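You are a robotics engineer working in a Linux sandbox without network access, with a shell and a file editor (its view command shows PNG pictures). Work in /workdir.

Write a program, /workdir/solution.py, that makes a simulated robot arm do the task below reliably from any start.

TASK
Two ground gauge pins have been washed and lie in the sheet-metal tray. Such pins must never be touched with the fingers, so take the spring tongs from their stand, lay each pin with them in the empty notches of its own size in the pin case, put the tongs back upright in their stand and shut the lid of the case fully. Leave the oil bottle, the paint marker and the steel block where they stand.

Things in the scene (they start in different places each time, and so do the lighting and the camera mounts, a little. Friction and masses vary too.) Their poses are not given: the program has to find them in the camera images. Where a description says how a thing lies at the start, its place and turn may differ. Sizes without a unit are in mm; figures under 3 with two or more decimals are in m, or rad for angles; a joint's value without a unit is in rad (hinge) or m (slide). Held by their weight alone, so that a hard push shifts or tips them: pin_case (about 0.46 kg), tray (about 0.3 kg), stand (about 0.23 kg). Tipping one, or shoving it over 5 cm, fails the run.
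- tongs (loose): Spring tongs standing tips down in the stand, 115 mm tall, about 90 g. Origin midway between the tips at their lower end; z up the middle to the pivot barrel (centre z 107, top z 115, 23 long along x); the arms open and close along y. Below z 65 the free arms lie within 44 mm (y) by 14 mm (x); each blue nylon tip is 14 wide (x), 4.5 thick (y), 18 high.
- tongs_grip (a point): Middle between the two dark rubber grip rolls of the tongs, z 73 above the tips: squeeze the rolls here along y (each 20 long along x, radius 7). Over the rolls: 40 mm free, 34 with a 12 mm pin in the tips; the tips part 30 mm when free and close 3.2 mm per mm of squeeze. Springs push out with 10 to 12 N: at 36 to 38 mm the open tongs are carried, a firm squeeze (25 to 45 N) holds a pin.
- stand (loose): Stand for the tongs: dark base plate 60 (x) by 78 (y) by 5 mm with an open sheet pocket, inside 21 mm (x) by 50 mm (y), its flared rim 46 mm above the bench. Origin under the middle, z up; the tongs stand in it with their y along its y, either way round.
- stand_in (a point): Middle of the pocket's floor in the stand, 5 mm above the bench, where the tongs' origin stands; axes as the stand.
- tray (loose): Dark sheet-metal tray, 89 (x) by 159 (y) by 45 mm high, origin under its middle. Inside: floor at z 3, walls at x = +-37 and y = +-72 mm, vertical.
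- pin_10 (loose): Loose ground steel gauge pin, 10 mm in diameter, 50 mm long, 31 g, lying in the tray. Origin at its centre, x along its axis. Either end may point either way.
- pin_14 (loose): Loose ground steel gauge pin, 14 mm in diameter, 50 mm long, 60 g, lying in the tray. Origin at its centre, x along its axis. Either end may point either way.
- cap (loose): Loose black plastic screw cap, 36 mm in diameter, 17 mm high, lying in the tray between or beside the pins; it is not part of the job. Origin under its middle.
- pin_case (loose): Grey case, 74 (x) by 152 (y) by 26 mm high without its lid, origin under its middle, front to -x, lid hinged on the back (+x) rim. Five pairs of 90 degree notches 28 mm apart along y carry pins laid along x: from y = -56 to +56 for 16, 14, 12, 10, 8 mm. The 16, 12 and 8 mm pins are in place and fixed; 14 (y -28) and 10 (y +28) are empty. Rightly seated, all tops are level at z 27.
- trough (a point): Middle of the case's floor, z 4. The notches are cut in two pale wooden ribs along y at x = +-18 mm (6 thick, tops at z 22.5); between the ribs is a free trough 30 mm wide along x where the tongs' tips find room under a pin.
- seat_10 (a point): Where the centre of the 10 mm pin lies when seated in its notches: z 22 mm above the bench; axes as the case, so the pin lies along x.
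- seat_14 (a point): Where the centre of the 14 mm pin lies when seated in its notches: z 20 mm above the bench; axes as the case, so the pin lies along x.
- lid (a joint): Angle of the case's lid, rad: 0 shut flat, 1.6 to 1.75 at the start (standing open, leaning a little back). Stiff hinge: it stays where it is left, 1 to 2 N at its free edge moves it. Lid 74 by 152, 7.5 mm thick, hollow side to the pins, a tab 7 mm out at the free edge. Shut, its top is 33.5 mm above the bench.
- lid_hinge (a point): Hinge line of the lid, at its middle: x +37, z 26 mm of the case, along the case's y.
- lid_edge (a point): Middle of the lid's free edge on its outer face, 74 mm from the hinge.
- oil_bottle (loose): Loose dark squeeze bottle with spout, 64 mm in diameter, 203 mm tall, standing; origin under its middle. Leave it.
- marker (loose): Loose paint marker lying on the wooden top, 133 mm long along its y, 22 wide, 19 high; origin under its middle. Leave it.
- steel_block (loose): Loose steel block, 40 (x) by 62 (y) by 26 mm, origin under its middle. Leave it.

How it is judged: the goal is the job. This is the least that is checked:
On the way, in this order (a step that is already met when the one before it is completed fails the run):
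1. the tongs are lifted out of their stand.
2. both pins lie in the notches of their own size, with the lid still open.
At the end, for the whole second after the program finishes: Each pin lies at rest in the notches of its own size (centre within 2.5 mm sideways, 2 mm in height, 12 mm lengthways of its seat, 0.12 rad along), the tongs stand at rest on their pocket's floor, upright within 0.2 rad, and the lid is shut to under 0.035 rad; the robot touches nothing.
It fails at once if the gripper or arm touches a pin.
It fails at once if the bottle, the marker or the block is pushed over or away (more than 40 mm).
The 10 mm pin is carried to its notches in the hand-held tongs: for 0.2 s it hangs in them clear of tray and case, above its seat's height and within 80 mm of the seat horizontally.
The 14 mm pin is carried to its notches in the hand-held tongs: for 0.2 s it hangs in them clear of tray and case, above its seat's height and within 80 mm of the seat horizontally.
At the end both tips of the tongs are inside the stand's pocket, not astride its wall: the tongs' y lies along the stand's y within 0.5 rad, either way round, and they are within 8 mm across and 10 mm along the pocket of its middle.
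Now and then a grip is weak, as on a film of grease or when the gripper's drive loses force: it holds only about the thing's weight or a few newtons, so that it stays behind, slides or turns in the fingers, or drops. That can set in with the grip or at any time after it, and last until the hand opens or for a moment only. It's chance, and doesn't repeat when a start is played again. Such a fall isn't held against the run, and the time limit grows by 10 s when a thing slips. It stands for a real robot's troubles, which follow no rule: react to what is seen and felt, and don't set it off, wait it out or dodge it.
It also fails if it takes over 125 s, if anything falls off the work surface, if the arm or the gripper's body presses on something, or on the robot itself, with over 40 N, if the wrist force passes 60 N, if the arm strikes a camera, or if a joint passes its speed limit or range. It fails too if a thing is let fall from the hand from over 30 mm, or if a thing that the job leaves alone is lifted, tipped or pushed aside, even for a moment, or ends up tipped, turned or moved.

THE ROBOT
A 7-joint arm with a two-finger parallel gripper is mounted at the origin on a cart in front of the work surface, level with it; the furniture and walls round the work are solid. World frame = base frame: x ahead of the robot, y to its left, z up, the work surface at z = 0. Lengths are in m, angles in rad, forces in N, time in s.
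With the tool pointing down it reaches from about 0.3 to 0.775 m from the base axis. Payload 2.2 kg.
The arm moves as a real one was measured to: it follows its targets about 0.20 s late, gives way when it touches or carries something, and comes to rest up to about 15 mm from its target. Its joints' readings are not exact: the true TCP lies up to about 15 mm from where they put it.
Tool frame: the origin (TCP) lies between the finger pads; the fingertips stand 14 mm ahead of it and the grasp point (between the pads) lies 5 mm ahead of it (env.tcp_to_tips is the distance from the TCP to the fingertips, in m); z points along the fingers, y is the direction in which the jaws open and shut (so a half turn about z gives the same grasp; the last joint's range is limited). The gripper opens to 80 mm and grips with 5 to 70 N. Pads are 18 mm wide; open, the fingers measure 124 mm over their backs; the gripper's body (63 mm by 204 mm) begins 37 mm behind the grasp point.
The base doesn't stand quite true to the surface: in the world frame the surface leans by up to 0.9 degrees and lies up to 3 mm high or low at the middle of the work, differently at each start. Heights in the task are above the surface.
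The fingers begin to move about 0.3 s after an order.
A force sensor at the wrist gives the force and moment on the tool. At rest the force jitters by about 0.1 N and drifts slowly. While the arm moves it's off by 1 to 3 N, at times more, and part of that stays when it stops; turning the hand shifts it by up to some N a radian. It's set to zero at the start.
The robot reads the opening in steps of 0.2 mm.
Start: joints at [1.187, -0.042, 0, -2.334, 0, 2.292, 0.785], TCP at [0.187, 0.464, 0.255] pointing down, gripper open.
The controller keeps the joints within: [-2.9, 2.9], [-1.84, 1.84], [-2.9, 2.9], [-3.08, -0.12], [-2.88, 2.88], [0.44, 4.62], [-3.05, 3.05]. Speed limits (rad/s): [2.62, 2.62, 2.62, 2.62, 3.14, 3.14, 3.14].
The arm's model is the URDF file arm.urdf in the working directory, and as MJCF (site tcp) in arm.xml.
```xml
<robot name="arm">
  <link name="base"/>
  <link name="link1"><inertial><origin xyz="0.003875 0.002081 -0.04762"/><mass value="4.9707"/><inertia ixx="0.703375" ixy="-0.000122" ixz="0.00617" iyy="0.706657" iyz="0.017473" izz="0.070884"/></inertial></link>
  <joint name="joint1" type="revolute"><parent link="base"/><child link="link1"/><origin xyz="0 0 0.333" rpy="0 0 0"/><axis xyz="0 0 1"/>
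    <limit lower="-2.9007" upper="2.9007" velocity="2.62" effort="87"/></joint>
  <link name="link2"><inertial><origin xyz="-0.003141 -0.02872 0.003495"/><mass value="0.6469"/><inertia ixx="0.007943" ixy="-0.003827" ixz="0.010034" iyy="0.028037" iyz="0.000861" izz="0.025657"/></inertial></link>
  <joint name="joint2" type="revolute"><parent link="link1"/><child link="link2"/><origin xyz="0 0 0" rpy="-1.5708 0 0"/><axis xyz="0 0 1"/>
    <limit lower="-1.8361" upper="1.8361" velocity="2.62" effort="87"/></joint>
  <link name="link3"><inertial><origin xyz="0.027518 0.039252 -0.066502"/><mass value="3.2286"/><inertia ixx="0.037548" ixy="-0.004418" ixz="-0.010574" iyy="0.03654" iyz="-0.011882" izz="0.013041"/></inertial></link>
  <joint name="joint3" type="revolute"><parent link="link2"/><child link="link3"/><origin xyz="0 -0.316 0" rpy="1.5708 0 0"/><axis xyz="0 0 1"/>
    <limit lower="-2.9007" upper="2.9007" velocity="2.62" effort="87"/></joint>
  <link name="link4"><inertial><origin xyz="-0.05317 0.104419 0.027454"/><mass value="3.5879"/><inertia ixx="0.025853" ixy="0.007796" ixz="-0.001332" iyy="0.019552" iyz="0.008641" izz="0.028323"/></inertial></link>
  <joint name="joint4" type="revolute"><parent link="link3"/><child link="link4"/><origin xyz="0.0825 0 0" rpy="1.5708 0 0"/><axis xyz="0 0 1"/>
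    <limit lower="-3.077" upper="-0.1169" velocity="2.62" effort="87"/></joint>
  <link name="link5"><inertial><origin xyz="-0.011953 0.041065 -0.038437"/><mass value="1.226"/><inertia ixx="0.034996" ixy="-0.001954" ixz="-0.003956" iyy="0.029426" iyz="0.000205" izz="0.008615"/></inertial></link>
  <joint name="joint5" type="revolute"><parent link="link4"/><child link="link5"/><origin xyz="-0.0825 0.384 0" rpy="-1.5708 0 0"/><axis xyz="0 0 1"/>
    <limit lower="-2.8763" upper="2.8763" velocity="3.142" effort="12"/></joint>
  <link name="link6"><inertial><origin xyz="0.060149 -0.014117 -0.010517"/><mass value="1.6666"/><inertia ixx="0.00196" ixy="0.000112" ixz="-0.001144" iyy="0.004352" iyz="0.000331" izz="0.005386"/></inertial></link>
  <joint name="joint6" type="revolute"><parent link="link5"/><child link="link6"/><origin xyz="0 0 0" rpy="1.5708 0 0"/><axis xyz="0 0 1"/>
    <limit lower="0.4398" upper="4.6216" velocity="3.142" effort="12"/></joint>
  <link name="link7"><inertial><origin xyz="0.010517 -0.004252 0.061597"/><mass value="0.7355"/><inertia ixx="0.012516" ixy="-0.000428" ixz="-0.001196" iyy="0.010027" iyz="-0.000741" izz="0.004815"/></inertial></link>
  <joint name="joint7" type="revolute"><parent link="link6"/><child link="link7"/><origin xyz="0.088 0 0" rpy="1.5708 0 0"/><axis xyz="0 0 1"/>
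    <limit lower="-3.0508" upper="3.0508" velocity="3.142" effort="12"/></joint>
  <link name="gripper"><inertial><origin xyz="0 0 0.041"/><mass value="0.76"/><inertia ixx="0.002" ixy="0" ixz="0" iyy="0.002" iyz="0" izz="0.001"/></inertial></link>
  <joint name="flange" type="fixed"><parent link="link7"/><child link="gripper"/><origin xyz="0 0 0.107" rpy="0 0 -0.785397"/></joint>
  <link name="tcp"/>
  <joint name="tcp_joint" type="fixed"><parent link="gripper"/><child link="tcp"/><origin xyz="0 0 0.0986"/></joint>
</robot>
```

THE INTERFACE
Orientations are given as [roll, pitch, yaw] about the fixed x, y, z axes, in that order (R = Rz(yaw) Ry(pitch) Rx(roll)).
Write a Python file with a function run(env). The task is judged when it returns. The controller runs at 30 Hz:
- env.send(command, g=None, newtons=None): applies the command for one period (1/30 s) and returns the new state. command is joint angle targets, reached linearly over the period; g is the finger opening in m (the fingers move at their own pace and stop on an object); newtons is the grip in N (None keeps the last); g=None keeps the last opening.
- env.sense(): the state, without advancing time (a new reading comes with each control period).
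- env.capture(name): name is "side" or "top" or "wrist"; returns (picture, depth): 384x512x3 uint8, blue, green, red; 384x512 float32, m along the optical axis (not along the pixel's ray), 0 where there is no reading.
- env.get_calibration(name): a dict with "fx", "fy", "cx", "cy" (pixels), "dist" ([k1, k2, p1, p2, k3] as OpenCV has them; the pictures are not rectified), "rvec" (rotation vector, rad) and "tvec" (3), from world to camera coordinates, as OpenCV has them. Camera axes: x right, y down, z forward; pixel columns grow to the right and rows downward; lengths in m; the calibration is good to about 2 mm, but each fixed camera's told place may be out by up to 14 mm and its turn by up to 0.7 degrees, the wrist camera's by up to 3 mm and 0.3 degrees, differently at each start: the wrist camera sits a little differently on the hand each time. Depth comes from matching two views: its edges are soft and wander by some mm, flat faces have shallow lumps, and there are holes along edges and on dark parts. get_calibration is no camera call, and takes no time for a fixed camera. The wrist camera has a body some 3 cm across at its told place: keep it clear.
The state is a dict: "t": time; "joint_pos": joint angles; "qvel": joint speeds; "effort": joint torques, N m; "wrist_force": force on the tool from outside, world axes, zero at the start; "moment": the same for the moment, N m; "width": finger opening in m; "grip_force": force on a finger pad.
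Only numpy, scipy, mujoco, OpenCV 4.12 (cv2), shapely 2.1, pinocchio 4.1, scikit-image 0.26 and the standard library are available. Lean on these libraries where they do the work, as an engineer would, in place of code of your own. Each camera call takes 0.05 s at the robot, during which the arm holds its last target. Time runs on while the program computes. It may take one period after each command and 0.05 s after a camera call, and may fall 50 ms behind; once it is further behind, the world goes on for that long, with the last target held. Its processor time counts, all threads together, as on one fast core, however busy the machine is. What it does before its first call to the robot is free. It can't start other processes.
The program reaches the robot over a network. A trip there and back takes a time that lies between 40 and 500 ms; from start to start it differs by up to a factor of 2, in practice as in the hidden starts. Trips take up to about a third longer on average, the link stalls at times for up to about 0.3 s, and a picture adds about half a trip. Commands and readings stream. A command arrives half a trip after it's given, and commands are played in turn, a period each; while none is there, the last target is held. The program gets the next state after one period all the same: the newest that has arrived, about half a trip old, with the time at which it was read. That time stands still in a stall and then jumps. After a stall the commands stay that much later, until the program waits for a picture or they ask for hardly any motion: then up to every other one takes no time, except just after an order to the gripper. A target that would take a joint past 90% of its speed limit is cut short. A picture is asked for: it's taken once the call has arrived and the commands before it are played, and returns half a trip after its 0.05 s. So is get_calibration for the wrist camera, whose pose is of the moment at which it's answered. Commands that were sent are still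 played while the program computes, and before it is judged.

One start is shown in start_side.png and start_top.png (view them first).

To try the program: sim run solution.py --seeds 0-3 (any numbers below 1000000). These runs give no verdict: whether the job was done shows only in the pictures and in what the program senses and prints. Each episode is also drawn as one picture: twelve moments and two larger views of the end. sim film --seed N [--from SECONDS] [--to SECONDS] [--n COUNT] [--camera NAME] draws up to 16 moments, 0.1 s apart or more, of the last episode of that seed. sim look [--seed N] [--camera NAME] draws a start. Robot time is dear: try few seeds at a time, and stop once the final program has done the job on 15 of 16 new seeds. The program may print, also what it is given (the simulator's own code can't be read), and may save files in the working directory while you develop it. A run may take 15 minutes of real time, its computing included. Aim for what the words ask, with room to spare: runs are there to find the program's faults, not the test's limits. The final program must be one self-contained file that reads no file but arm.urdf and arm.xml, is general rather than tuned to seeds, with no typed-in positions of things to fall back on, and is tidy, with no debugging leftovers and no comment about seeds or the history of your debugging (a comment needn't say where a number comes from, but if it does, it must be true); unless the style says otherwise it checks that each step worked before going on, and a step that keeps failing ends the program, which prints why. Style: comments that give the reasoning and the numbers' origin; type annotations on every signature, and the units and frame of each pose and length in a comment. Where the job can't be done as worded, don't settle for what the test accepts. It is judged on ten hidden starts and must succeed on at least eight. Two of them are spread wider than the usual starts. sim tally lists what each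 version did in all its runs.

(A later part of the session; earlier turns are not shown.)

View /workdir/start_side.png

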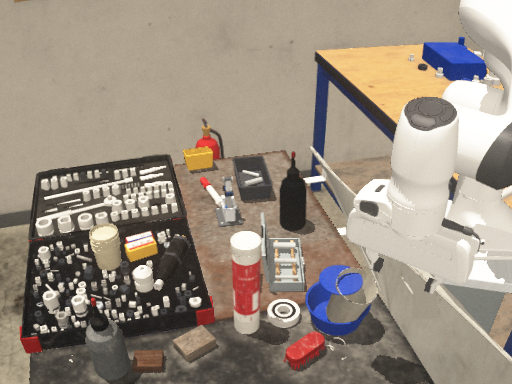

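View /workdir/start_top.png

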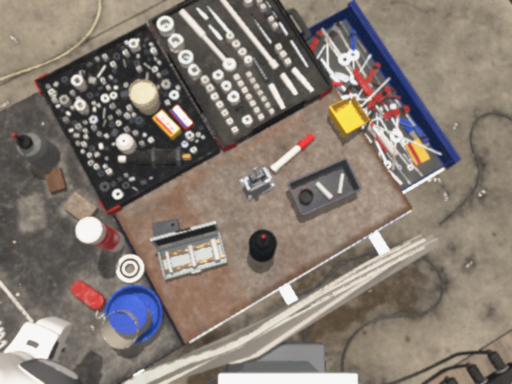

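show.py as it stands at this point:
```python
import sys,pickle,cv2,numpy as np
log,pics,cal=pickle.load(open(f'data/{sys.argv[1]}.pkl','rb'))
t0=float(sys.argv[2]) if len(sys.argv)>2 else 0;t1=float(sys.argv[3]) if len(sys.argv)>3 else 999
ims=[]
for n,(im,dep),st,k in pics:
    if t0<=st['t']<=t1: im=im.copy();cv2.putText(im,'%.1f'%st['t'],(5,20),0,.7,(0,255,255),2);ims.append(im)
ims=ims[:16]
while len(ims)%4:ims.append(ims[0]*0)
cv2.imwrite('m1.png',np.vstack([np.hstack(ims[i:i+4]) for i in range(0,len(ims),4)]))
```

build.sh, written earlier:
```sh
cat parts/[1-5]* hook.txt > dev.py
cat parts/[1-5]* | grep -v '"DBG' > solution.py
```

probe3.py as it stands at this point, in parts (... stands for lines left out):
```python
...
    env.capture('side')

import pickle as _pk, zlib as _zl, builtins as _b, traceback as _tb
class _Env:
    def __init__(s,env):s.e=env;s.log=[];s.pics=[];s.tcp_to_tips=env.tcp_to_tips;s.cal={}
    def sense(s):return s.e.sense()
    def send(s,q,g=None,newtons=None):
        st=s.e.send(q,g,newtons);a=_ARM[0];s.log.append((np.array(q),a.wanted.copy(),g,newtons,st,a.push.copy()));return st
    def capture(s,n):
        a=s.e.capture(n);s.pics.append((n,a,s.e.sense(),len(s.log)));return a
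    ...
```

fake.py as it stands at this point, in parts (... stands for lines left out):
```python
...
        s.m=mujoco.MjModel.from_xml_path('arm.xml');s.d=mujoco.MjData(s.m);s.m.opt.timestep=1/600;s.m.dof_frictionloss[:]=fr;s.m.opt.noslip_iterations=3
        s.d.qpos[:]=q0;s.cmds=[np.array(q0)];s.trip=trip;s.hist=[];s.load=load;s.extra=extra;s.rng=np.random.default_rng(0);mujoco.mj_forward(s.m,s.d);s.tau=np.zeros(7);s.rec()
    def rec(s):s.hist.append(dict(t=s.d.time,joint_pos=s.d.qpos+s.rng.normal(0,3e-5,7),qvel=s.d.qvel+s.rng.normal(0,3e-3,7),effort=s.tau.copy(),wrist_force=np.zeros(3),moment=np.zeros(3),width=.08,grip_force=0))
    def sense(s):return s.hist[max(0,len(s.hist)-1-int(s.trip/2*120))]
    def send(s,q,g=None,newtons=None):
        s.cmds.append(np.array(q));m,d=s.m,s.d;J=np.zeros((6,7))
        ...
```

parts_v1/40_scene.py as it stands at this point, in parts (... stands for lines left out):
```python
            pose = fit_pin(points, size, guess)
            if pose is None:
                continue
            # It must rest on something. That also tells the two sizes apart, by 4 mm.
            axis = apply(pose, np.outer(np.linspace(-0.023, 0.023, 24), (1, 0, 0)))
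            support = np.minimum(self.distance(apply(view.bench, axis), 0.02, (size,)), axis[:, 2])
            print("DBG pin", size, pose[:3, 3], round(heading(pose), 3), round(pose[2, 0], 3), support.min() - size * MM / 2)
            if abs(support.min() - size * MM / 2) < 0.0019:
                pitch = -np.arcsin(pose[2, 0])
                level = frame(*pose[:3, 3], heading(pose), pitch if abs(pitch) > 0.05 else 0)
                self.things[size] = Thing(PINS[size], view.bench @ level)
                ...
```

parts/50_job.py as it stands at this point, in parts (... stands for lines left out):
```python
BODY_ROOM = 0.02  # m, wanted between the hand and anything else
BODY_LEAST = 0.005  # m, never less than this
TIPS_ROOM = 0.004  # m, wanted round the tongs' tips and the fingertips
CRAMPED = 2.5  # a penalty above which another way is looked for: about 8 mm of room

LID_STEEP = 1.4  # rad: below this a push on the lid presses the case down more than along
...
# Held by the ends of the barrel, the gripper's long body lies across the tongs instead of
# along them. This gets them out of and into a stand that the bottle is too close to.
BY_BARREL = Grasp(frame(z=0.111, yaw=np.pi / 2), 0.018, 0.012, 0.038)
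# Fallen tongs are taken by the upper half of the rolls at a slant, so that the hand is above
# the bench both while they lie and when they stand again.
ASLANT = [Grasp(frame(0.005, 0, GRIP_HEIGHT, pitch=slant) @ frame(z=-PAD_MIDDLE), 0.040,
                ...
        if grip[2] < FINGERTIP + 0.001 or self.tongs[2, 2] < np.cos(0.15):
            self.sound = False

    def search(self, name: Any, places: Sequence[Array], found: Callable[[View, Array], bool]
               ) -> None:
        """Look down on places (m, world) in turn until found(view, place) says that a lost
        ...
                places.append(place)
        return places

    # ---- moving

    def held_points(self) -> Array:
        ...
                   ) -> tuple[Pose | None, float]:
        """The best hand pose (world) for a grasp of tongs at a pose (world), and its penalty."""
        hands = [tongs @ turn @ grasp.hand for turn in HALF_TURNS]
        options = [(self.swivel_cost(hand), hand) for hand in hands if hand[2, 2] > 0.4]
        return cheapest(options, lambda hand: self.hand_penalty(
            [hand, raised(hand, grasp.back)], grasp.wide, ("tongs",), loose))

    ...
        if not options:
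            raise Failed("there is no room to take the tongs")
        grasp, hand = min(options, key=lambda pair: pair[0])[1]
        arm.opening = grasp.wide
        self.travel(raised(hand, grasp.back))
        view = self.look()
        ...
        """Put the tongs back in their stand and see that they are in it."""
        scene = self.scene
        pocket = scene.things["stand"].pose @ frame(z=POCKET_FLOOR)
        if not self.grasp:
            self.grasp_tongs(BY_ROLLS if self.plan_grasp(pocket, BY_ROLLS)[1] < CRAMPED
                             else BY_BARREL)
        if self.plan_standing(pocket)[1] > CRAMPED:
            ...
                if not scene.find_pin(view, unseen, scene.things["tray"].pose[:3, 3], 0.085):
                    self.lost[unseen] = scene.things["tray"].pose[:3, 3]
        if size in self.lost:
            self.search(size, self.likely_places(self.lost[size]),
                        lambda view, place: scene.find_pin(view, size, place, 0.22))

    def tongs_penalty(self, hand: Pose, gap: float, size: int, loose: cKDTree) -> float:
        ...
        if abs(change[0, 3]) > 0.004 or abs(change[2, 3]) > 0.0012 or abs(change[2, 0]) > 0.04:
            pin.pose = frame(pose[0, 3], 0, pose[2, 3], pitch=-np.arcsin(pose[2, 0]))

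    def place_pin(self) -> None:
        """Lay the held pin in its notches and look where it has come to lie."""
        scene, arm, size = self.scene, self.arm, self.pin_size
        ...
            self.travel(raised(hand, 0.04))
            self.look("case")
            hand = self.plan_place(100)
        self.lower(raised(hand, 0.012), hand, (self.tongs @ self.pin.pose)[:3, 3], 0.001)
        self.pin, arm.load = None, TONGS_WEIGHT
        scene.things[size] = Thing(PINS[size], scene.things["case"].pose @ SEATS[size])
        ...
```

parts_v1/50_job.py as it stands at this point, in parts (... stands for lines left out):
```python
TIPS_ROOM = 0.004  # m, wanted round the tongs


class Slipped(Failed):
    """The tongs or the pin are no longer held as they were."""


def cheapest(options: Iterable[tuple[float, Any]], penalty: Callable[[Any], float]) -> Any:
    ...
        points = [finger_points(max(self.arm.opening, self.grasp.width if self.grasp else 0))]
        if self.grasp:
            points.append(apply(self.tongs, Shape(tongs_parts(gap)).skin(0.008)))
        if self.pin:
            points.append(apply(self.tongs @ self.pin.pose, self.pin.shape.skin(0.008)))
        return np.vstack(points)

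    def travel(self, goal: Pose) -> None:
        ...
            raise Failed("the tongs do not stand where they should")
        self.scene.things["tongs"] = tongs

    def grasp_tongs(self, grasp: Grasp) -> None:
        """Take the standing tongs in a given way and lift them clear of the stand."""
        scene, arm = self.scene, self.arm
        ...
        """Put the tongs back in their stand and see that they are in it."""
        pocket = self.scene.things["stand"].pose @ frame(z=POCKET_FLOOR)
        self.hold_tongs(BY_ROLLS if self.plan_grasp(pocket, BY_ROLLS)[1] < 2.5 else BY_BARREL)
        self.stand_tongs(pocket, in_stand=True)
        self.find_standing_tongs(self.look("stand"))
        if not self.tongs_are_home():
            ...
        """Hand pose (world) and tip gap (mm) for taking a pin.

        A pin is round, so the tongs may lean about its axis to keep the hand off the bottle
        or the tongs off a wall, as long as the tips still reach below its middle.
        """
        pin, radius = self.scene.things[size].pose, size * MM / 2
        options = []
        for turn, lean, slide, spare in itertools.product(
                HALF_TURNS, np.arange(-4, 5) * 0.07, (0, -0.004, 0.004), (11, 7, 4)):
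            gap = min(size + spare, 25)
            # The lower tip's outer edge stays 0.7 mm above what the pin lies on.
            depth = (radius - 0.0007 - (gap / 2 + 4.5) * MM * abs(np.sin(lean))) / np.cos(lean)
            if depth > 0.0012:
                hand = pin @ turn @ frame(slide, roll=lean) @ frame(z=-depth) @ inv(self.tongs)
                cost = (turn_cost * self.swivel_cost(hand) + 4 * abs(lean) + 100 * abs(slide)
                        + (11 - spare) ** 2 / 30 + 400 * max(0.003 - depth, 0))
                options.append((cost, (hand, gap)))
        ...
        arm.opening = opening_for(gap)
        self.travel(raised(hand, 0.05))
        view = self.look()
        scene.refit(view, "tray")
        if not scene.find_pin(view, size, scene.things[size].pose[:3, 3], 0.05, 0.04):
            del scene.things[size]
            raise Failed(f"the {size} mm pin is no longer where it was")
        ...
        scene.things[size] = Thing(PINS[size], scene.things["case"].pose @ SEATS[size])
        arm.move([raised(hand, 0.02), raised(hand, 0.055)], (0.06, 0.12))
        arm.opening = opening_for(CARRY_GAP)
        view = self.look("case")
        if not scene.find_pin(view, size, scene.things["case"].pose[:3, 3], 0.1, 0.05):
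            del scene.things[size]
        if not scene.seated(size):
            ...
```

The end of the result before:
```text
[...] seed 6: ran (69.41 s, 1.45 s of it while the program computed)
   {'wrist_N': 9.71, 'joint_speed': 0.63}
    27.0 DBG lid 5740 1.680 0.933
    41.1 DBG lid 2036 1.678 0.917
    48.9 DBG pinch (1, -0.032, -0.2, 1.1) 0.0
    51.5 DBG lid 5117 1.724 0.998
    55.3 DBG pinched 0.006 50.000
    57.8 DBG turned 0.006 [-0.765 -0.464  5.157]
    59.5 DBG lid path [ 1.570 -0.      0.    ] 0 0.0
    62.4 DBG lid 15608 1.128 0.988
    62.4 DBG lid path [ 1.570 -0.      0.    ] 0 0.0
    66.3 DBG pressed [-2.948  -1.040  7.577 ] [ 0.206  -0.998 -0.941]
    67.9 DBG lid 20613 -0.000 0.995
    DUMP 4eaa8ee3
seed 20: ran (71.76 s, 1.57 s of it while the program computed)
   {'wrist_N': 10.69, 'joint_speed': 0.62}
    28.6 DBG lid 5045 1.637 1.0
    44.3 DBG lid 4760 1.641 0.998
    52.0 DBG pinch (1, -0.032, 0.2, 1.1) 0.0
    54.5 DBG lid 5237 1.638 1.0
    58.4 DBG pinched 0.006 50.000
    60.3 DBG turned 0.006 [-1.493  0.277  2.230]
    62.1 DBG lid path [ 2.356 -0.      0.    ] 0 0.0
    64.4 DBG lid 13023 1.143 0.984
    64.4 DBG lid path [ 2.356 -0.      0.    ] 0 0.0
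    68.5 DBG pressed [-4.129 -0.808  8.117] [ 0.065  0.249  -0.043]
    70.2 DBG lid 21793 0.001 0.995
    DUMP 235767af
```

```bash
cd /workdir; python - <<'E'
s=open('hook.txt').read()
s=s.replace("        st=s.e.send(q,g,newtons);","""        g,newtons=s.fault(g,newtons)
        st=s.e.send(q,g,newtons);""").replace("    def sense(s)","""    def fault(s,g,n):
        if not _F or not s.log:return g,n
        kind,thr,nth,delay,dur=_F;st=s.log[-1][4];d=s.__dict__
        on=st['grip_force']>thr
        if on and not d.get('was'):
            d['cnt']=d.get('cnt',0)+1
            if d['cnt']==nth:d['t0']=len(s.log)+delay*30
        d['was']=on
        k=len(s.log)-d.get('t0',1e9)
        if 0<=k<dur*30 and not d.get('over'):
            if k<1:print('FAULT',kind)
            if g>.045:d['over']=True
            elif kind=='weak':return g,5.
            else:return .046,n
        return g,n
    def sense(s)""").replace("class _Env:","import os as _os\n_F=eval(open('inject.txt').read()) if _os.path.exists('inject.txt') else None\nclass _Env:")
open('hook.txt','w').write(s)
E
sh build.sh
cat > inj.sh <<'E'
echo "$2" > inject.txt; sim run dev.py --seeds $1 > logs/$1.txt; rm inject.txt; cp logs/$1.txt last.txt; sed -E 's/([0-9]\.[0-9]{3})[0-9]+/\1/g' last.txt | awk '/FAULT/{p=1} p||NR<4' | grep -vE "DBG (refit|arrive|rolls|tips|seated)"
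E
sh inj.sh 7 "('weak',30,1,1.8,99)"
```

```bash
cd /workdir; sh inj.sh 8 "('open',30,1,2.0,0.6)"
```

```text
seed 7: ran (78.54 s, 2.96 s of it while the program computed)
  peaks (forces smoothed over 0.04 s; joint_speed as a share of its limit): {'wrist_N': 3.06, 'joint_speed': 0.59}
  printed:
    34.9 FAULT weak
    35.3 Trouble while trying to lay the 14 mm pin: the pin is gone, the fingers being 37.1 mm apart.
    37.5 DBG stock True False 0.039 4.999
    38.4 DBG travel [ 0.521  0.052  0.154  0.307  0.009 -0.014] via [0.507 0.103 0.209] ends [20. 20.] pen 0.0
    42.7 DBG lowered [ 0.331 -0.296  0.635] False
    44.8 DBG travel [ 0.518  0.052  0.158  0.308 -0.022 -0.006] via [0.518 0.053 0.161] ends [20. 20.] pen 0.0
    46.2 DBG fit tongs 3499 0.926
    46.2 DBG tongs 3242 [ 0.524  0.048 -0.000] [-0.016  0.023  0.999] [-0.306  0.951 -0.027] [ 19.611  104.794  -0.798]
    49.0 DBG grip 0.037 10.933
    50.0 DBG pick [ 0.534 -0.182  0.094  0.485  -0.010 -0.015] 21 0.0 0
    50.0 DBG travel [ 0.533 -0.182  0.144  0.485  -0.010 -0.015] via [ 0.526 -0.065  0.152] ends [20. 20.] pen 0.050
    52.1 DBG pin 10 [ 0.537 -0.182  0.007] 0.483 -0.004 -0.000
    52.1 DBG pick [ 0.535 -0.181  0.094   0.480 -0.010 -0.036] 21 0.0 2005
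    54.6 DBG lowered [0.286 0.396 0.100] False
    54.6 DBG at pin [-0.436 -0.217  4.201 ]
    55.6 DBG squeeze 0.032 35.000
    56.5 DBG place [ 0.474  0.224  0.108  0.29   -0.019  -0.035] 0.0
    56.5 DBG travel [ 0.473  0.225  0.148  0.29   -0.019  -0.035] via [0.434 0.012 0.151] ends [19.588 19.407] pen 0.037
    59.2 DBG held [ 1.414 -0.733  0.187] [0.010 0.007]
    59.2 DBG place [ 0.470  0.232  0.113  0.330 -0.035 -0.028] 0.0
    62.5 DBG lowered [ 1.067 -0.838  1.258] False
    65.1 DBG lid 4785 1.619 1.0
    65.1 DBG pin 10 [0.475 0.233 0.021] 0.345 -0.006 -0.000
    65.1 Done: lay the 10 mm pin.
    65.1 DBG travel [ 0.483  0.018  0.210  0.333 -0.028  0.000] via [0.476 0.126 0.210] ends [20. 20.] pen 0.0
    67.3 DBG pin 14 [0.475 0.111 0.006] 0.221 -0.003 -0.000
    67.3 DBG pick [ 0.47    0.111  0.091  0.218 -0.024 -0.027] 25 2.531 0
    67.3 DBG travel [ 0.468  0.112  0.141  0.218 -0.024 -0.027] via [0.477  0.065 0.209] ends [20. 20.] pen 0.0
    69.6 DBG pin 14 [0.476 0.115 0.006] 0.275 -0.003 -0.003
    69.6 DBG pin 14 [0.476 0.115 0.006] 0.275 -0.003 -0.003
    69.6 Trouble while trying to lay the 14 mm pin: the 14 mm pin is no longer where it was.
    69.6 DBG travel [ 0.451  0.103  0.209   0.336 -0.025 -0.001] via [0.460 0.107 0.209 ] ends [20. 20.] pen 0.0
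    71.2 DBG pin 14 [0.475 0.113 0.006] 0.267 0.004 -0.001
    71.2 DBG pick [ 0.469  0.112  0.093  0.265 -0.028 -0.024] 25 2.333 0
    71.2 DBG travel [ 0.468  0.113  0.143  0.265 -0.028 -0.024] via [0.460 0.108 0.209] ends [20. 20.] pen 0.0
    73.3 DBG pin 14 [0.476  0.115 0.006] 0.264 -0.004 -0.003
    73.3 DBG pin 14 [0.476  0.115 0.006] 0.264 -0.004 -0.003
    73.3 Trouble while trying to lay the 14 mm pin: the 14 mm pin is no longer where it was.
    73.3 DBG travel [ 0.451  0.105  0.209  0.327 -0.025 -0.001] via [0.459 0.109 0.209] ends [20. 20.] pen 0.0
    75.0 DBG pin 14 [0.280 0.034 0.036] 2.033 -0.173 0.013
    75.0 DBG pin 14 [0.475 0.113 0.006] 0.269 -0.001 -0.000
    75.0 DBG pick [ 0.473  0.113   0.093  0.266 -0.028 -0.024] 25 2.442 0
    75.0 DBG travel [ 0.471  0.113  0.143  0.266 -0.028 -0.024] via [0.462 0.109 0.209] ends [20. 20.] pen 0.0
    77.0 DBG pin 14 [0.476  0.115 0.006] 0.258 0.004 -0.002
    77.0 DBG pin 14 [0.476  0.115 0.006] 0.258 0.004 -0.002
    77.0 Stopped: could not lay the 14 mm pin: the 14 mm pin is no longer where it was.
    DUMP 2e82a989
seed 7 drawn, picture: /workdir/pics/film_46_7.png
1 run
```

```text
seed 8: ran (29.35 s, 1.15 s of it while the program computed)
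  peaks (forces smoothed over 0.04 s; joint_speed as a share of its limit): {'wrist_N': 3.63, 'joint_speed': 0.52}
  printed:
    19.9 FAULT open
    20.6 Trouble while trying to lay the 14 mm pin: the pin is gone, the fingers being 37.8 mm apart.
    22.0 DBG stock False False 0.037 0.0
    23.9 DBG travel [ 0.515  0.022  0.204  0.655  0.007 -0.022] via [0.482 0.069 0.316] ends [20. 20.] pen 0.0
    25.9 DBG travel [ 0.396   0.141  0.205  0.655 -0.000 -0.021] via [0.456  0.081 0.205] ends [20. 20.] pen 0.0
    27.8 DBG fit tongs 2175 0.781
    27.8 DBG fit tongs 2175 0.817
    27.8 DBG tongs 1779 [0.255 0.259 0.041] [ 0.877 -0.349 -0.327] [-0.285  0.168 -0.943] [-291.545   258.140   41.058]
    27.8 Trouble while trying to lay the 10 mm pin: there is no room to take the tongs.
    27.8 Trouble while trying to lay the 14 mm pin: there is no room to take the tongs.
    27.8 Trouble while trying to lay the 10 mm pin: there is no room to take the tongs.
    27.8 Trouble while trying to lay the 14 mm pin: there is no room to take the tongs.
    27.8 Trouble while trying to lay the 10 mm pin: there is no room to take the tongs.
    27.8 Stopped: could not lay the 14 mm pin: there is no room to take the tongs.
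    DUMP ac81f946
seed 8 drawn, picture: /workdir/pics/film_47_8.png
1 run
```

```bash
cd /workdir; head -60 logs/7.txt | grep -vE "rolls|tips|refit" | cut -c1-170; python show.py 2e82a989 34 78; cp m1.png m2.png; python show.py ac81f946 19 30
```

View /workdir/m2.png

View /workdir/pics/film_47_8.png

```text
seed 7: ran (78.54 s, 2.96 s of it while the program computed)
  peaks (forces smoothed over 0.04 s; joint_speed as a share of its limit): {'wrist_N': 3.06, 'joint_speed': 0.59}
  printed:
    4.3 DBG mount [-1.2307  1.8582 -0.7988] 1.0 5790 51.0
    4.3 DBG travel [ 0.5357 -0.0865  0.1305 -2.3745  0.8809  0.0326] via [ 0.5584 -0.0365  0.3788] ends [20. 20.] pen 0.0
    8.1 DBG fit tongs 2543 0.9877777777777778
    8.1 DBG tongs 2512 [ 0.5754 -0.0423  0.0055] [ 0.001  -0.0026  1.    ] [-0.6813  0.732   0.0026] [2.2873 0.9014 5.5027]
    10.0 DBG arrive [-0.0752  0.7123  0.3523]
    11.0 DBG grip 0.037596 10.930341929197311
    11.9 DBG travel [ 0.6277 -0.1448  0.1477 -2.3959  0.869  -0.001 ] via [ 0.5975 -0.097   0.1492] ends [19.7474 20.    ] pen 0.0
    15.2 DBG arrive [-0.0981  0.1599  0.6441]
    16.3 DBG lowered [0.4545 0.0488 0.9374] False
    18.3 DBG travel [ 0.6318 -0.1403  0.1567  0.7466 -0.0136 -0.0037] via [ 0.6123 -0.1585  0.1567] ends [20. 20.] pen 0.02039221450357088
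    21.4 DBG fit tongs 3521 0.9377777777777778
    21.4 DBG tongs 3302 [ 0.6397 -0.1433 -0.0009] [-0.0259  0.0045  0.9997] [ 0.6674 -0.7444  0.0206] [ -17.169  -112.6823   -0.9184]
    23.2 DBG arrive [ 0.8703 -0.1203  1.2109]
    24.0 DBG arrive [ 0.0657 -0.0675  0.2   ]
    25.0 DBG grip 0.037596 10.934587866067886
    26.0 DBG travel [ 0.5132 -0.1923  0.1813  0.4304 -0.017  -0.0163] via [ 0.5738 -0.1669  0.1813] ends [20. 20.] pen 0.0
    27.8 DBG pin 10 [ 0.5187 -0.1418  0.0118] 0.465 -0.006 0.0037067671120166778
    27.8 DBG pin 10 [ 0.519  -0.1426  0.0111] 0.453 -0.021 0.0026197823509573935
    27.8 DBG pin 10 [ 0.5359 -0.1837  0.0075] 0.485 0.003 -0.0006054491922259332
    27.8 DBG pin 14 [ 0.5185 -0.1412  0.0097] 0.459 -0.01 -0.000557584472000599
    27.8 DBG seated 14 [ -64.5643 -305.4614  -13.912 ] [ 0.1659 -0.0063]
    27.8 DBG pick [ 0.5171 -0.1401  0.0934  0.4568  0.0077 -0.0355] 25 0.0 0
    27.8 DBG travel [ 0.5166 -0.1383  0.1434  0.4568  0.0077 -0.0355] via [ 0.5149 -0.1653  0.1814] ends [20.     10.0307] pen 0.0
    29.6 DBG pin 14 [ 0.5195 -0.1393  0.0097] 0.478 -0.002 -0.0003520443737506868
    29.6 DBG pick [ 0.5178 -0.1385  0.0937  0.4757  0.0043 -0.0343] 25 0.0 60
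    30.9 DBG arrive [0.3092 0.0159 0.4187]
    32.2 DBG lowered [ 0.4816 -0.1246 -0.1455] False
    32.2 DBG at pin [-0.3689  0.3306  6.4552]
    33.1 DBG squeeze 0.033499 34.99881902709603
    34.0 DBG place [ 0.4906  0.1711  0.1052  0.2902 -0.001  -0.0339] 0.0
    34.0 DBG travel [ 0.4902  0.1724  0.1451  0.2902 -0.001  -0.0339] via [0.5037 0.0179 0.1517] ends [17.2304 18.2572] pen 0.19311803626029378
    34.9 FAULT weak
    35.3 Trouble while trying to lay the 14 mm pin: the pin is gone, the fingers being 37.1 mm apart.
    37.5 DBG stock True False 0.039283 4.999908283352852
    38.4 DBG travel [ 0.5216  0.0528  0.1546  0.3079  0.0093 -0.0146] via [0.5073 0.1032 0.2091] ends [20. 20.] pen 0.0
    41.6 DBG arrive [ 0.0171 -0.6919  0.179 ]
    42.7 DBG lowered [ 0.3312 -0.2962  0.6354] False
    44.8 DBG travel [ 0.5181  0.0525  0.1583  0.3089 -0.0229 -0.0068] via [0.5181 0.0532 0.1619] ends [20. 20.] pen 0.0
    46.2 DBG fit tongs 3499 0.9266666666666666
    46.2 DBG tongs 3242 [ 0.5244  0.0484 -0.0008] [-0.0164  0.0234  0.9996] [-0.3069  0.9513 -0.0273] [ 19.611  104.7941  -0.7986]
```

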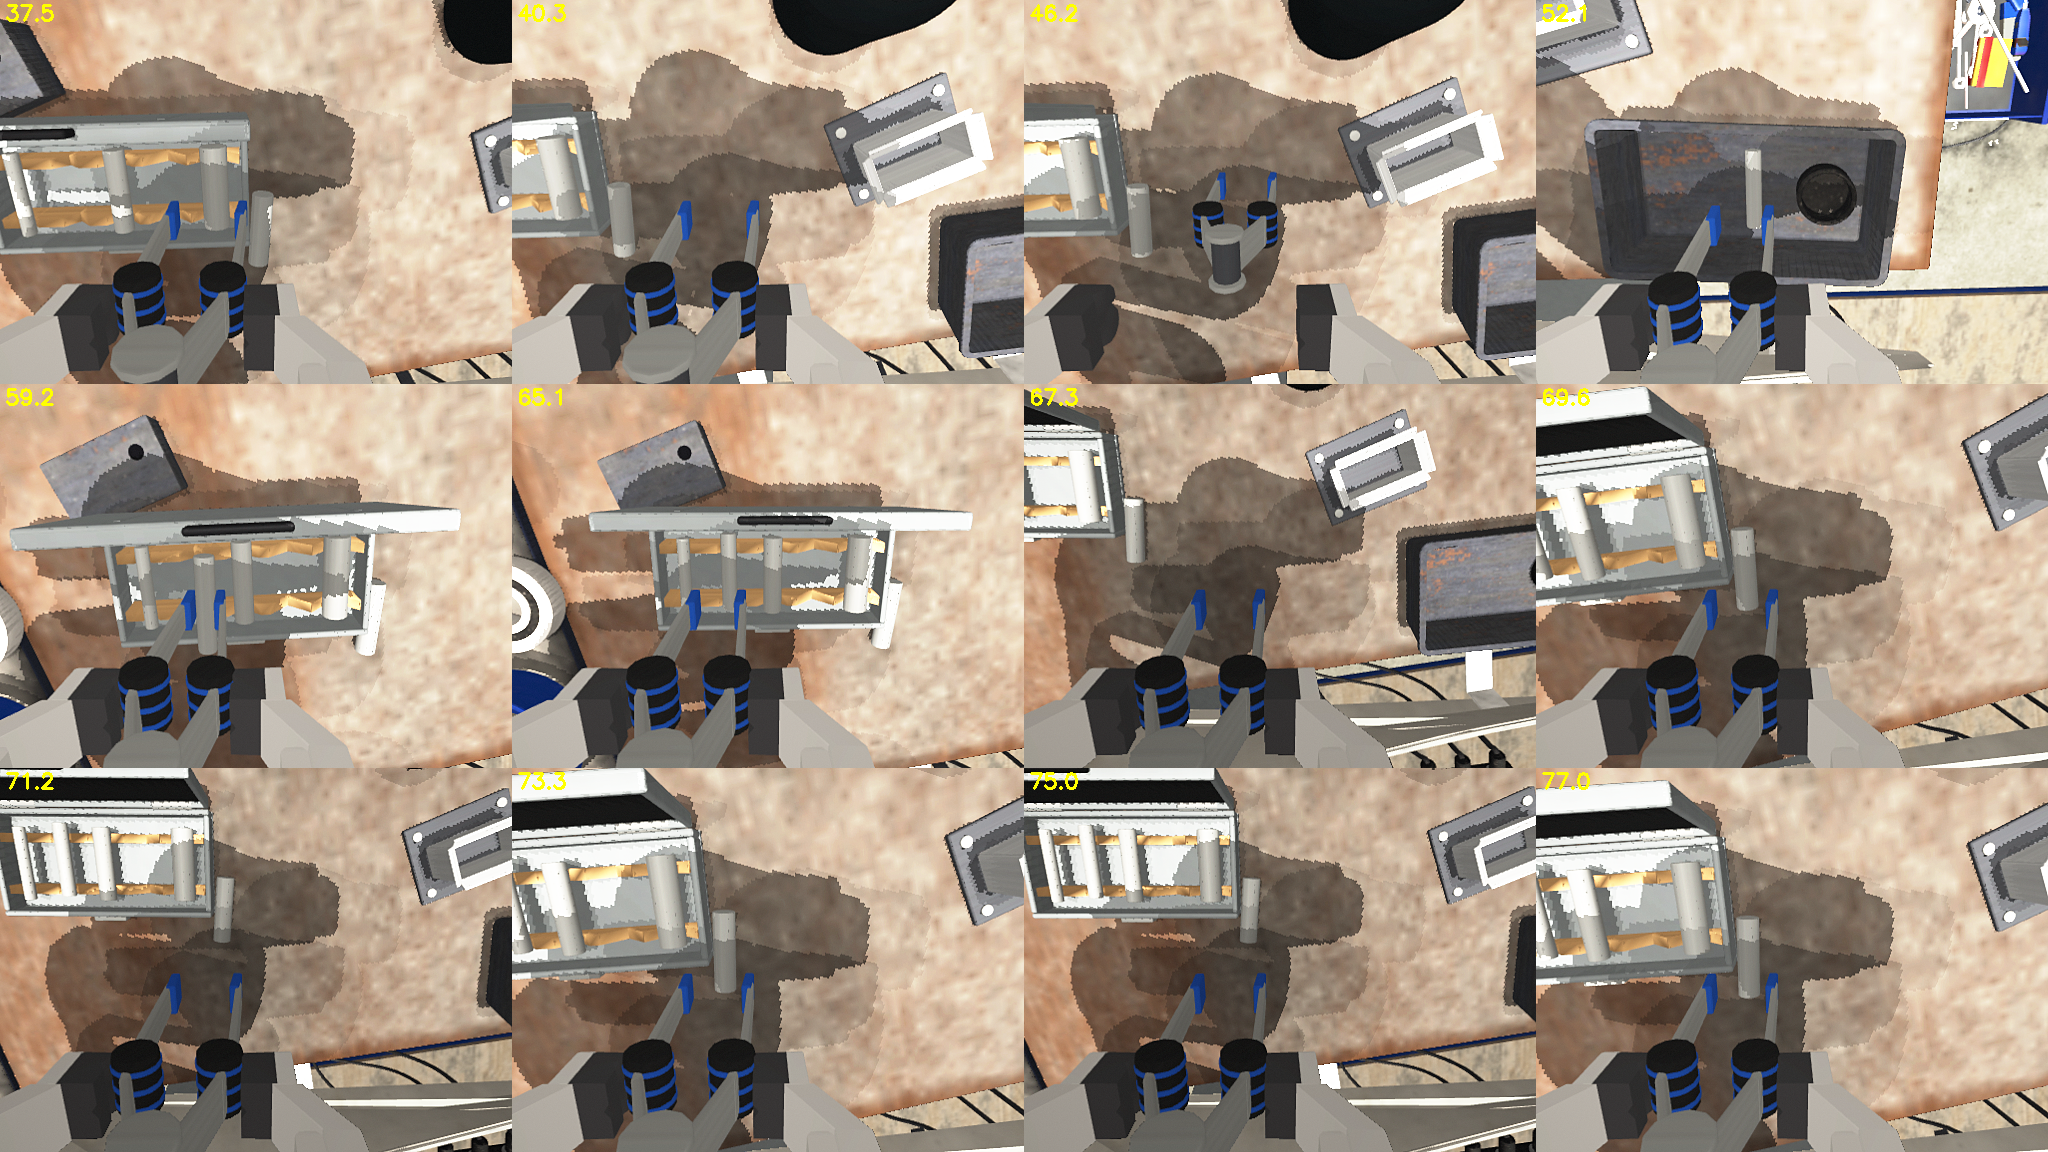

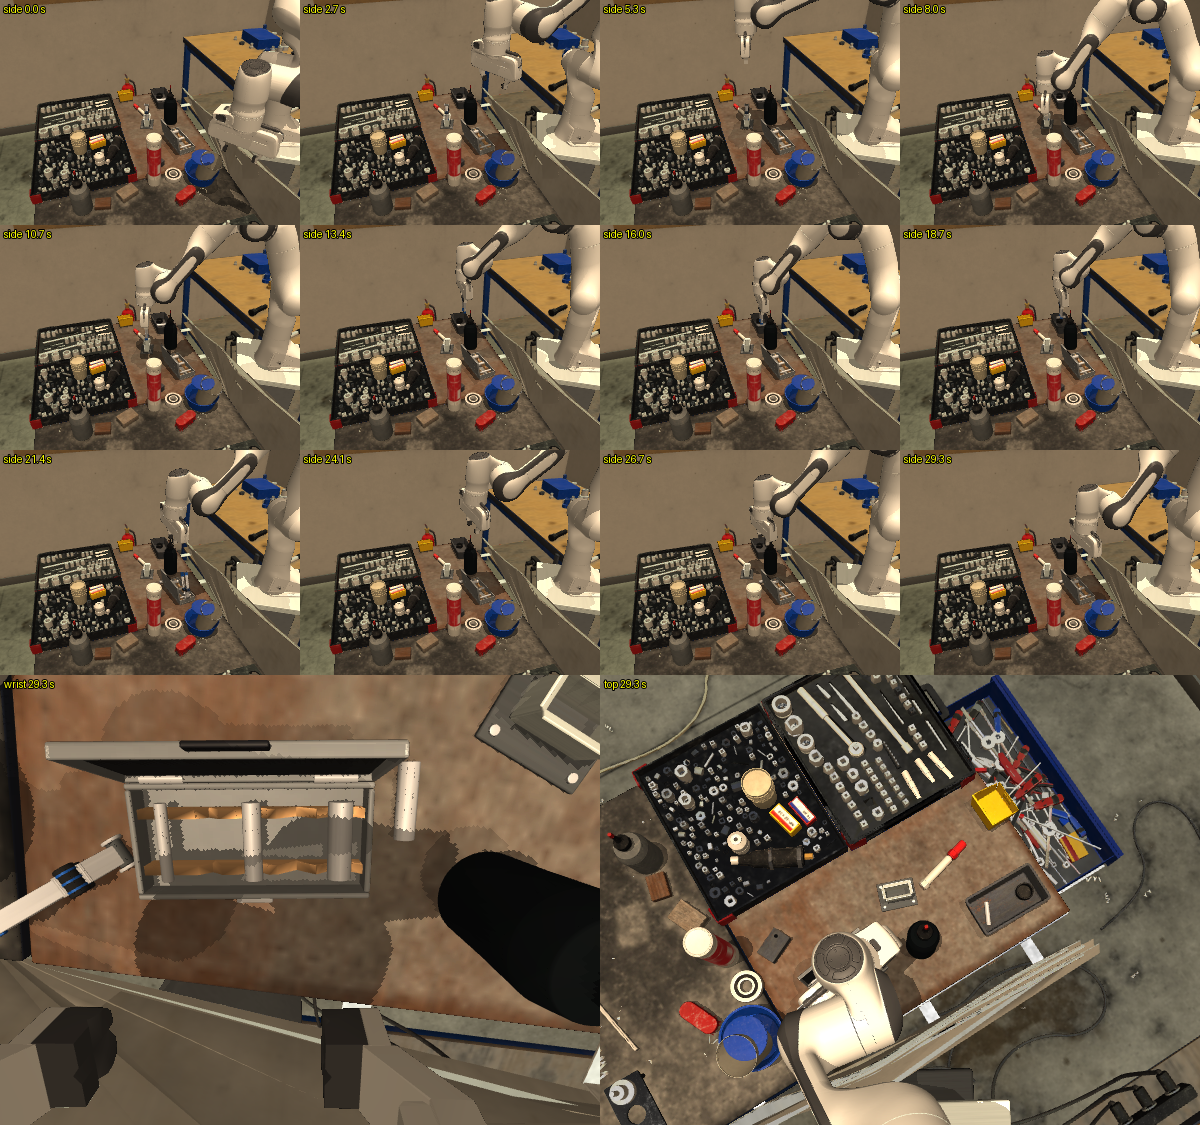

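```bash
cd /workdir; cat > rep.py <<'E'
def rep(f,*pairs):
    s=open(f).read()
    for a,b in pairs:
        assert a in s,a
        s=s.replace(a,b)
    open(f,'w').write(s)
def between(f,a,b,new):
    s=open(f).read();i=s.index(a);j=s.index(b,i);open(f,'w').write(s[:i]+new+s[j:])
E
python - <<'E'
from rep import *
between('parts/40_scene.py',"            # It must rest on something.","                pitch = -np.arcsin",'''            # It must rest on a floor, which tells the two sizes apart by 4 mm, or else on
            # something as high as the ribs.
            axis = apply(pose, np.outer(np.linspace(-0.023, 0.023, 24), (1, 0, 0)))
            support = axis[:, 2] - self.floor(apply(view.bench, axis))
            if axis[:, 2].min() > 0.017:
                support = self.distance(apply(view.bench, axis), 0.02, tuple(PINS))
            print("DBG pin", size, pose[:3, 3], round(heading(pose), 3), round(pose[2, 0], 3), support.min() - size * MM / 2)
            if abs(support.min() - size * MM / 2) < 0.0019:
''')
f='parts/50_job.py'
between(f,"# Fallen tongs are taken","\n\nclass Slipped",'''# Fallen tongs are taken at a slant, so that the hand is above the bench both while they lie
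# and when they stand again: by the rolls if they lie flat, by the barrel if they lie on edge.
# The pads' middles are 5 or 6 mm towards the upper side, to keep their corners off the bench.
ASLANT = [grasp for slant in (0.87, 1.1) for grasp in (
    Grasp(frame(0.005, 0, GRIP_HEIGHT, pitch=slant) @ frame(z=-PAD_MIDDLE),
          BY_ROLLS.width, BY_ROLLS.opening, 0.06),
    Grasp(frame(0, 0.006, 0.107, roll=-slant) @ frame(z=-PAD_MIDDLE, yaw=np.pi / 2),
          BY_BARREL.width, BY_BARREL.opening, 0.05))]
GRASPS = [BY_ROLLS, BY_BARREL, *ASLANT]
''')
rep(f,("CRAMPED = 2.5  # a penalty above which another way is looked for: about 8 mm of room","CRAMPED = 2.5  # the penalty for 8 mm of room; a change of grasp is worth as much"))
between(f,"    def grasp_tongs","        arm.opening = grasp.wide",'''    def choose_grasp(self, tongs: Pose, wanted: Grasp) -> tuple[Grasp, Pose]:
        """The wanted grasp of tongs at a pose (world), or another if there is no room for it,
        and its hand pose (world)."""
        # A slanting hand makes for long ways.
        options = [(CRAMPED * (grasp is not wanted) + 3 * (1 - hand[2, 2]) + penalty, (grasp, hand))
                   for grasp in GRASPS
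                   for hand, penalty in [self.plan_grasp(tongs, grasp, NOTHING)] if hand is not None]
        if not options:
            raise Failed("there is no room for the hand at the tongs")
        return min(options, key=lambda pair: pair[0])[1]

    def grasp_tongs(self, wanted: Grasp) -> None:
        """Take the free tongs, in the wanted way if there is room for it, and lift them."""
        scene, arm = self.scene, self.arm
        if "tongs" not in scene.things:
            self.search("tongs", lambda view, place: scene.find_tongs(view, place, 0.25))
        grasp, hand = self.choose_grasp(scene.things["tongs"].pose, wanted)
''')
rep(f,('''        options = [(self.swivel_cost(hand), hand) for hand in hands if hand[2, 2] > 0.4]
''','''        fingers = finger_points(grasp.wide)
        options = [(self.swivel_cost(hand), hand) for hand in hands if hand[2, 2] > 0.4
                   and apply(inv(self.scene.bench) @ hand, fingers)[:, 2].min() > -0.002]
'''))
between(f,"        if not self.grasp:\n            self.grasp_tongs(BY_ROLLS if","        self.stand_tongs(pocket",'''        grasp, _ = self.choose_grasp(pocket, self.grasp or BY_ROLLS)
        if not self.grasp:
            self.grasp_tongs(grasp)
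        if self.grasp is not grasp and self.plan_standing(pocket)[1] > CRAMPED:
            self.hold_tongs(grasp)
''')
between(f,"    def search(self","    # ---- moving",'''    def search(self, name: Any, found: Callable[[View, Array], bool]) -> None:
        """Look down on the bench, first where a thing went missing, until found(view, place)
        says that it is near a place (m, world)."""
        scene, first = self.scene, self.lost[name]
        others = [scene.things[other].pose[:3, 3] for other in ("tray", "case", "stand")]
        others = [place for place in others if norm((place - first)[:2]) > 0.06]
        for place in [first, *sorted(others, key=lambda place: norm(place - first))]:
            x, y, _ = apply(inv(scene.bench), place)
            self.go_above(scene.bench @ frame(x, y, 0, heading(scene.things["case"].pose)), 0.2)
            view = self.look()
            for other in ("case", "tray", "stand"):  # What fell may have shifted them.
                scene.refit(view, other)
            if found(view, place):
                del self.lost[name]
                return
        raise Failed("the tongs are nowhere to be seen" if name == "tongs"
                     else f"the {name} mm pin is nowhere to be seen")

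''')
rep(f,('''            self.search(size, self.likely_places(self.lost[size]),
                        lambda view, place: scene.find_pin(view, size, place, 0.22))''','''            self.search(size, lambda view, place: scene.find_pin(view, size, place, 0.25))'''),
('''        or the tongs off a wall, as long as the tips still reach below its middle.
''','''        or the tongs off a wall, as long as the tips still reach below its middle. A pin that
        has rolled against something may be free only at one end.
'''),
("HALF_TURNS, np.arange(-4, 5) * 0.07, (0, -0.004, 0.004), (11, 7, 4)):","HALF_TURNS, np.arange(-4, 5) * 0.07, (0, -0.004, 0.004, -0.018, 0.018), (11, 7, 4)):"),
("4 * abs(lean) + 100 * abs(slide)","4 * abs(lean) + 150 * abs(slide)"),
('''        scene.refit(view, "tray")
        if not scene.find_pin''','''        scene.refit(view, min(("tray", "case"), key=lambda name: norm(
            (scene.things[name].pose - hand)[:2, 3])))
        if not scene.find_pin'''))
between(f,"        self.lower(raised(hand, 0.012), hand, (self.tongs @ self.pin.pose)",'        view = self.look("case")\n        scene.measure_lid','''        self.release_pin(hand)
''')
rep(f,("    def place_pin(self)",'''    def release_pin(self, hand: Pose) -> None:
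        """Lower the held pin until the hand is at a pose (world), let go of it and draw back."""
        arm, size, held = self.arm, self.pin_size, self.tongs @ self.pin.pose
        self.lower(raised(hand, 0.012), hand, held[:3, 3], 0.001)
        self.pin, arm.load = None, TONGS_WEIGHT
        self.scene.things[size] = Thing(PINS[size], self.scene.bench @ frame(
            *(inv(self.scene.bench) @ hand @ held)[:3, 3], heading(hand @ held)))
        arm.grip(opening_for(size + 7), SQUEEZE)
        arm.move([raised(hand, 0.02), raised(hand, 0.055)], (0.06, 0.12))
        arm.opening = opening_for(CARRY_GAP)

    def put_pin_aside(self) -> None:
        """Lay the held pin on the bare bench, where it can be taken by its middle."""
        size, held = self.pin_size, self.tongs @ self.pin.pose
        here, height = self.arm.pose @ held, size * MM / 2 + 0.001
        options = [(5 * norm((point - here[:3, 3])[:2]),
                    frame(*point, heading(here)) @ frame(z=height) @ inv(held))
                   for point in self.scene.bare]
        hand, _ = cheapest(options, lambda hand: self.tongs_penalty(hand, 25, size, NOTHING))
        if hand is None:
            raise Failed("there is no free spot on the bench to lay the pin on")
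        self.travel(raised(hand, 0.04))
        self.release_pin(self.look().on_bench(hand @ held, height) @ inv(held))

    def place_pin(self)'''),
('''        if self.pin:
            self.place_pin()
''','''        # Further off the pin's middle, the tips would not fit between the ribs.
        if self.pin and abs(self.pin.pose[0, 3]) > 0.007:
            self.put_pin_aside()
            self.pick_pin(size)
        if self.pin:
            self.place_pin()
'''))
E
sh build.sh; sh inj.sh 3 "('weak',30,1,2.0,99)" | grep -v "DBG travel"
```

```bash
cd /workdir; sh inj.sh 19 "('open',8,1,1.9,0.6)" | grep -v "DBG travel"
```

```text
seed 3: ran (81.53 s, 3.04 s of it while the program computed)
  peaks (forces smoothed over 0.04 s; joint_speed as a share of its limit): {'wrist_N': 8.43, 'joint_speed': 0.41}
  printed:
    20.4 FAULT weak
    20.8 Trouble while trying to lay the 14 mm pin: the grip on the tongs fell to 0.0 N.
    22.9 DBG stock True False 0.039 4.986
    29.3 DBG lowered [0.374 0.182 0.746] False
    32.7 DBG fit tongs 3578 0.946
    32.7 DBG tongs 3387 [ 0.635  0.134 -0.000] [-0.012  0.019  0.999] [-0.532  0.846 -0.023] [ 59.762 106.547   -0.835]
    35.6 DBG grip 0.037 10.935
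    36.5 DBG pick [ 0.534 -0.137  0.091  0.664 -0.013 -0.024] 21 0.0 0
    38.9 DBG pin 10 [ 0.537 -0.138   0.007] 0.665 0.005 -0.000
    38.9 DBG pick [ 0.534 -0.136  0.092   0.663  -0.007 -0.044] 21 0.0 2242
    42.2 DBG lowered [ 0.413 -0.015  0.076] False
    42.2 DBG at pin [-0.316  0.268  4.234]
    43.2 DBG squeeze 0.032 34.992
    44.1 DBG place [ 0.476  0.186  0.104  0.532 -0.013 -0.045] 0.0
    47.1 DBG held [ 2.458 -0.549 -0.026] [-0.014  0.011]
    47.1 DBG place [ 0.474  0.194  0.107  0.548 -0.035 -0.038] 0.0
    49.6 DBG lowered [-0.066 -0.114  0.458] False
    52.3 DBG lid 5226 1.592 0.996
    52.3 DBG pin 10 [0.478  0.194 0.021] 0.545 -0.002 -0.000
    52.3 Done: lay the 10 mm pin.
    54.5 DBG pin 14 [0.523 0.085 0.006] 0.629 0.009 -0.000
    54.5 DBG pick [ 0.541  0.088  0.091  0.627 -0.021  0.096] 25 2.019 0
    56.5 DBG pin 14 [0.523 0.087 0.006] 0.604 -0.005 -0.000
    56.5 DBG pick [ 0.538  0.093  0.090  0.602 -0.022  0.028] 25 1.916 0
    59.9 Trouble while trying to lay the 14 mm pin: the arm does not come to its target.
    59.9 DBG pick [ 0.538  0.093  0.090  0.602 -0.022  0.028] 25 1.916 0
    61.6 DBG pin 14 [0.523 0.087 0.006] 0.6 -0.002 -0.000
    61.6 DBG pick [ 0.538  0.094  0.091   0.596 -0.027  0.016] 25 1.847 0
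    66.0 DBG lowered [0.596 2.496 1.066] False
    66.0 DBG at pin [-19.920  -1.752   4.224]
    67.0 DBG squeeze 0.035 35.000
    67.8 Trouble while trying to lay the 14 mm pin: the pin is gone, the fingers being 30.4 mm apart.
    70.0 DBG stock True True 0.037 10.908
    72.7 DBG pin 10 [0.409 0.342 0.012] 0.397 -0.011 0.007
    72.7 DBG pin 10 [0.484 0.185 0.021] 0.6 -0.001 -0.000
    72.7 Done: lay the 10 mm pin.
    74.7 DBG pin 14 [0.485 0.183 0.019] 0.584 0.015 -0.004
    74.7 DBG pin 14 [ 0.592 -0.020  0.006] 0.578 0.005 -0.000
    74.7 DBG pick [ 0.589 -0.019  0.092  0.575 -0.025 -0.053] 25 0.0 0
    76.8 DBG pin 14 [ 0.593 -0.020  0.006] 0.592 0.002 -0.000
    76.8 DBG pick [ 0.587 -0.014  0.091  0.589 -0.022 -0.125] 25 1.334 2069
    79.4 DBG lowered [ 3.438  1.185 15.429] True
    79.9 Stopped: could not lay the 14 mm pin: the hand met something on its way down.
    DUMP b8e6a142
seed 3 drawn, picture: /workdir/pics/film_48_3.png
1 run
```

```text
seed 19: ran (99.91 s, 2.37 s of it while the program computed)
  peaks (forces smoothed over 0.04 s; joint_speed as a share of its limit): {'wrist_N': 12.13, 'joint_speed': 0.63}
  printed:
    12.3 FAULT open
    13.4 Trouble while trying to lay the 14 mm pin: the grip on the tongs fell to 0.0 N.
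    14.9 DBG stock False False 0.037 0.0
    18.4 DBG fit tongs 3055 0.576
    18.4 DBG fit tongs 3137 0.533
    18.4 DBG fit tongs 2965 0.386
    20.5 DBG fit tongs 2926 0.713
    20.5 DBG fit tongs 2952 0.516
    20.5 DBG fit tongs 2951 0.558
    20.5 DBG tongs 2087 [ 0.532 -0.207  0.002] [-0.081  0.039  0.995] [ 0.066 -0.996  0.045] [ -81.108 -172.368    2.250]
    22.7 DBG fit tongs 4087 0.713
    22.7 DBG tongs 2915 [ 0.544  -0.215  0.003] [-0.146  0.079  0.986] [ 0.104 -0.99    0.095] [ -72.664 -183.121     1.219]
    26.4 DBG grip 0.037 10.973
    29.0 DBG pin 10 [ 0.541 -0.152  0.011] 0.521 0.008 0.003
    29.0 DBG pin 10 [ 0.552 -0.197  0.007] 0.372 -0.003 -0.000
    29.0 DBG pin 14 [ 0.541 -0.152   0.009] 0.517 0.007 -0.000
    29.0 DBG pick [ 0.555 -0.193  0.092  0.367 -0.109 -0.139] 21 0.0 0
    30.9 DBG pin 10 [ 0.553 -0.194  0.007] 0.375 -0.007 -0.000
    30.9 DBG pick [ 0.555 -0.191  0.092  0.370 -0.115 -0.141] 21 0.0 2038
    33.5 DBG lowered [0.055 0.004 0.138 ] False
    33.5 DBG at pin [-0.055  0.018  4.163]
    34.4 DBG squeeze 0.031 34.978
    35.4 DBG place [ 0.406  0.193  0.103  0.215 -0.12   -0.139] 0.0
    38.4 DBG held [ 1.801 -0.202  0.078] [0.002 0.002]
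    38.4 DBG place [ 0.402  0.197  0.107  0.219 -0.131 -0.136] 0.0
    40.8 DBG lowered [ 0.062 -0.058  0.006] False
    43.4 DBG lid 3922 1.624 0.997
    43.4 DBG pin 10 [0.402 0.196 0.021] 0.262 -0.011 -0.000
    43.4 Done: lay the 10 mm pin.
    48.2 DBG lowered [0.729  0.102 1.124] False
    51.8 DBG fit tongs 3679 0.936
    51.8 DBG tongs 3446 [ 0.522   0.170 -0.000] [-0.012  0.033  0.999] [-0.219  0.975  -0.035] [ 35.227 183.133  -0.551]
    54.6 DBG grip 0.037 10.904
    55.6 DBG pick [ 0.539 -0.150  0.093   0.517 -0.015 -0.020] 25 0.0 0
    58.3 DBG pin 14 [ 0.541 -0.150  0.009] 0.548 -0.001 -0.000
    58.3 DBG pick [ 0.539 -0.149  0.093  0.546 -0.030 -0.041] 25 0.0 0
    61.7 DBG lowered [0.584 0.033 0.123] False
    61.7 DBG at pin [-0.517  0.277  6.190]
    62.7 DBG squeeze 0.033 34.999
    63.6 DBG place [ 0.410  0.141   0.104  0.229 -0.051  -0.017 ] 0.0
    66.1 DBG held [ 2.126  -0.572  0.225] [-0.019  0.006 ]
    66.1 DBG place [ 0.411  0.139  0.104  0.220 -0.05   -0.021] 0.0
    69.2 DBG lowered [ 0.228 -0.185  0.134] False
    72.0 DBG lid 4148 1.623 0.995
    72.0 DBG pin 14 [0.415 0.140 0.019] 0.252 -0.011 -0.000
    72.0 Done: lay the 14 mm pin.
    77.4 DBG lowered [0.188 0.614 0.825] False
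    80.1 DBG fit tongs 3563 0.935
    80.1 DBG tongs 3333 [ 0.555 -0.019  0.004] [-0.017  0.028  0.999] [-0.334  0.941 -0.033] [ 1.904 -4.182   4.496 ]
    80.1 Done: put the tongs back.
    80.1 DBG pinch (1, -0.032, -0.2, 1.1) 0.0
    82.4 DBG lid 5735 1.623 0.998
    85.0 DBG lowered [0.221 0.018 0.030] False
    86.1 DBG pinched 0.006 49.999
    88.3 DBG turned 0.006 [-0.601 -0.113  4.767]
    90.0 DBG lid path [ 1.570 -0.      0.    ] 0 0.0
    92.8 DBG lid 15603 1.116 0.985
    92.8 DBG lid path [ 1.570 -0.      0.    ] 0 0.0
    96.7 DBG pressed [-3.385 -1.789  9.578] [ 0.119 -0.577 -0.583]
    98.4 DBG lid 20609 0.000 0.99
    98.4 Done: shut the lid.
    98.4 DBG friction [0.664 1.040 0.6    1.130 1.191 0.797 0.393 0.893 1.111 0.6    0.694 1.208 0.418 0.377]
    DUMP ddc7311a
seed 19 drawn, picture: /workdir/pics/film_49_19.png
1 run
```

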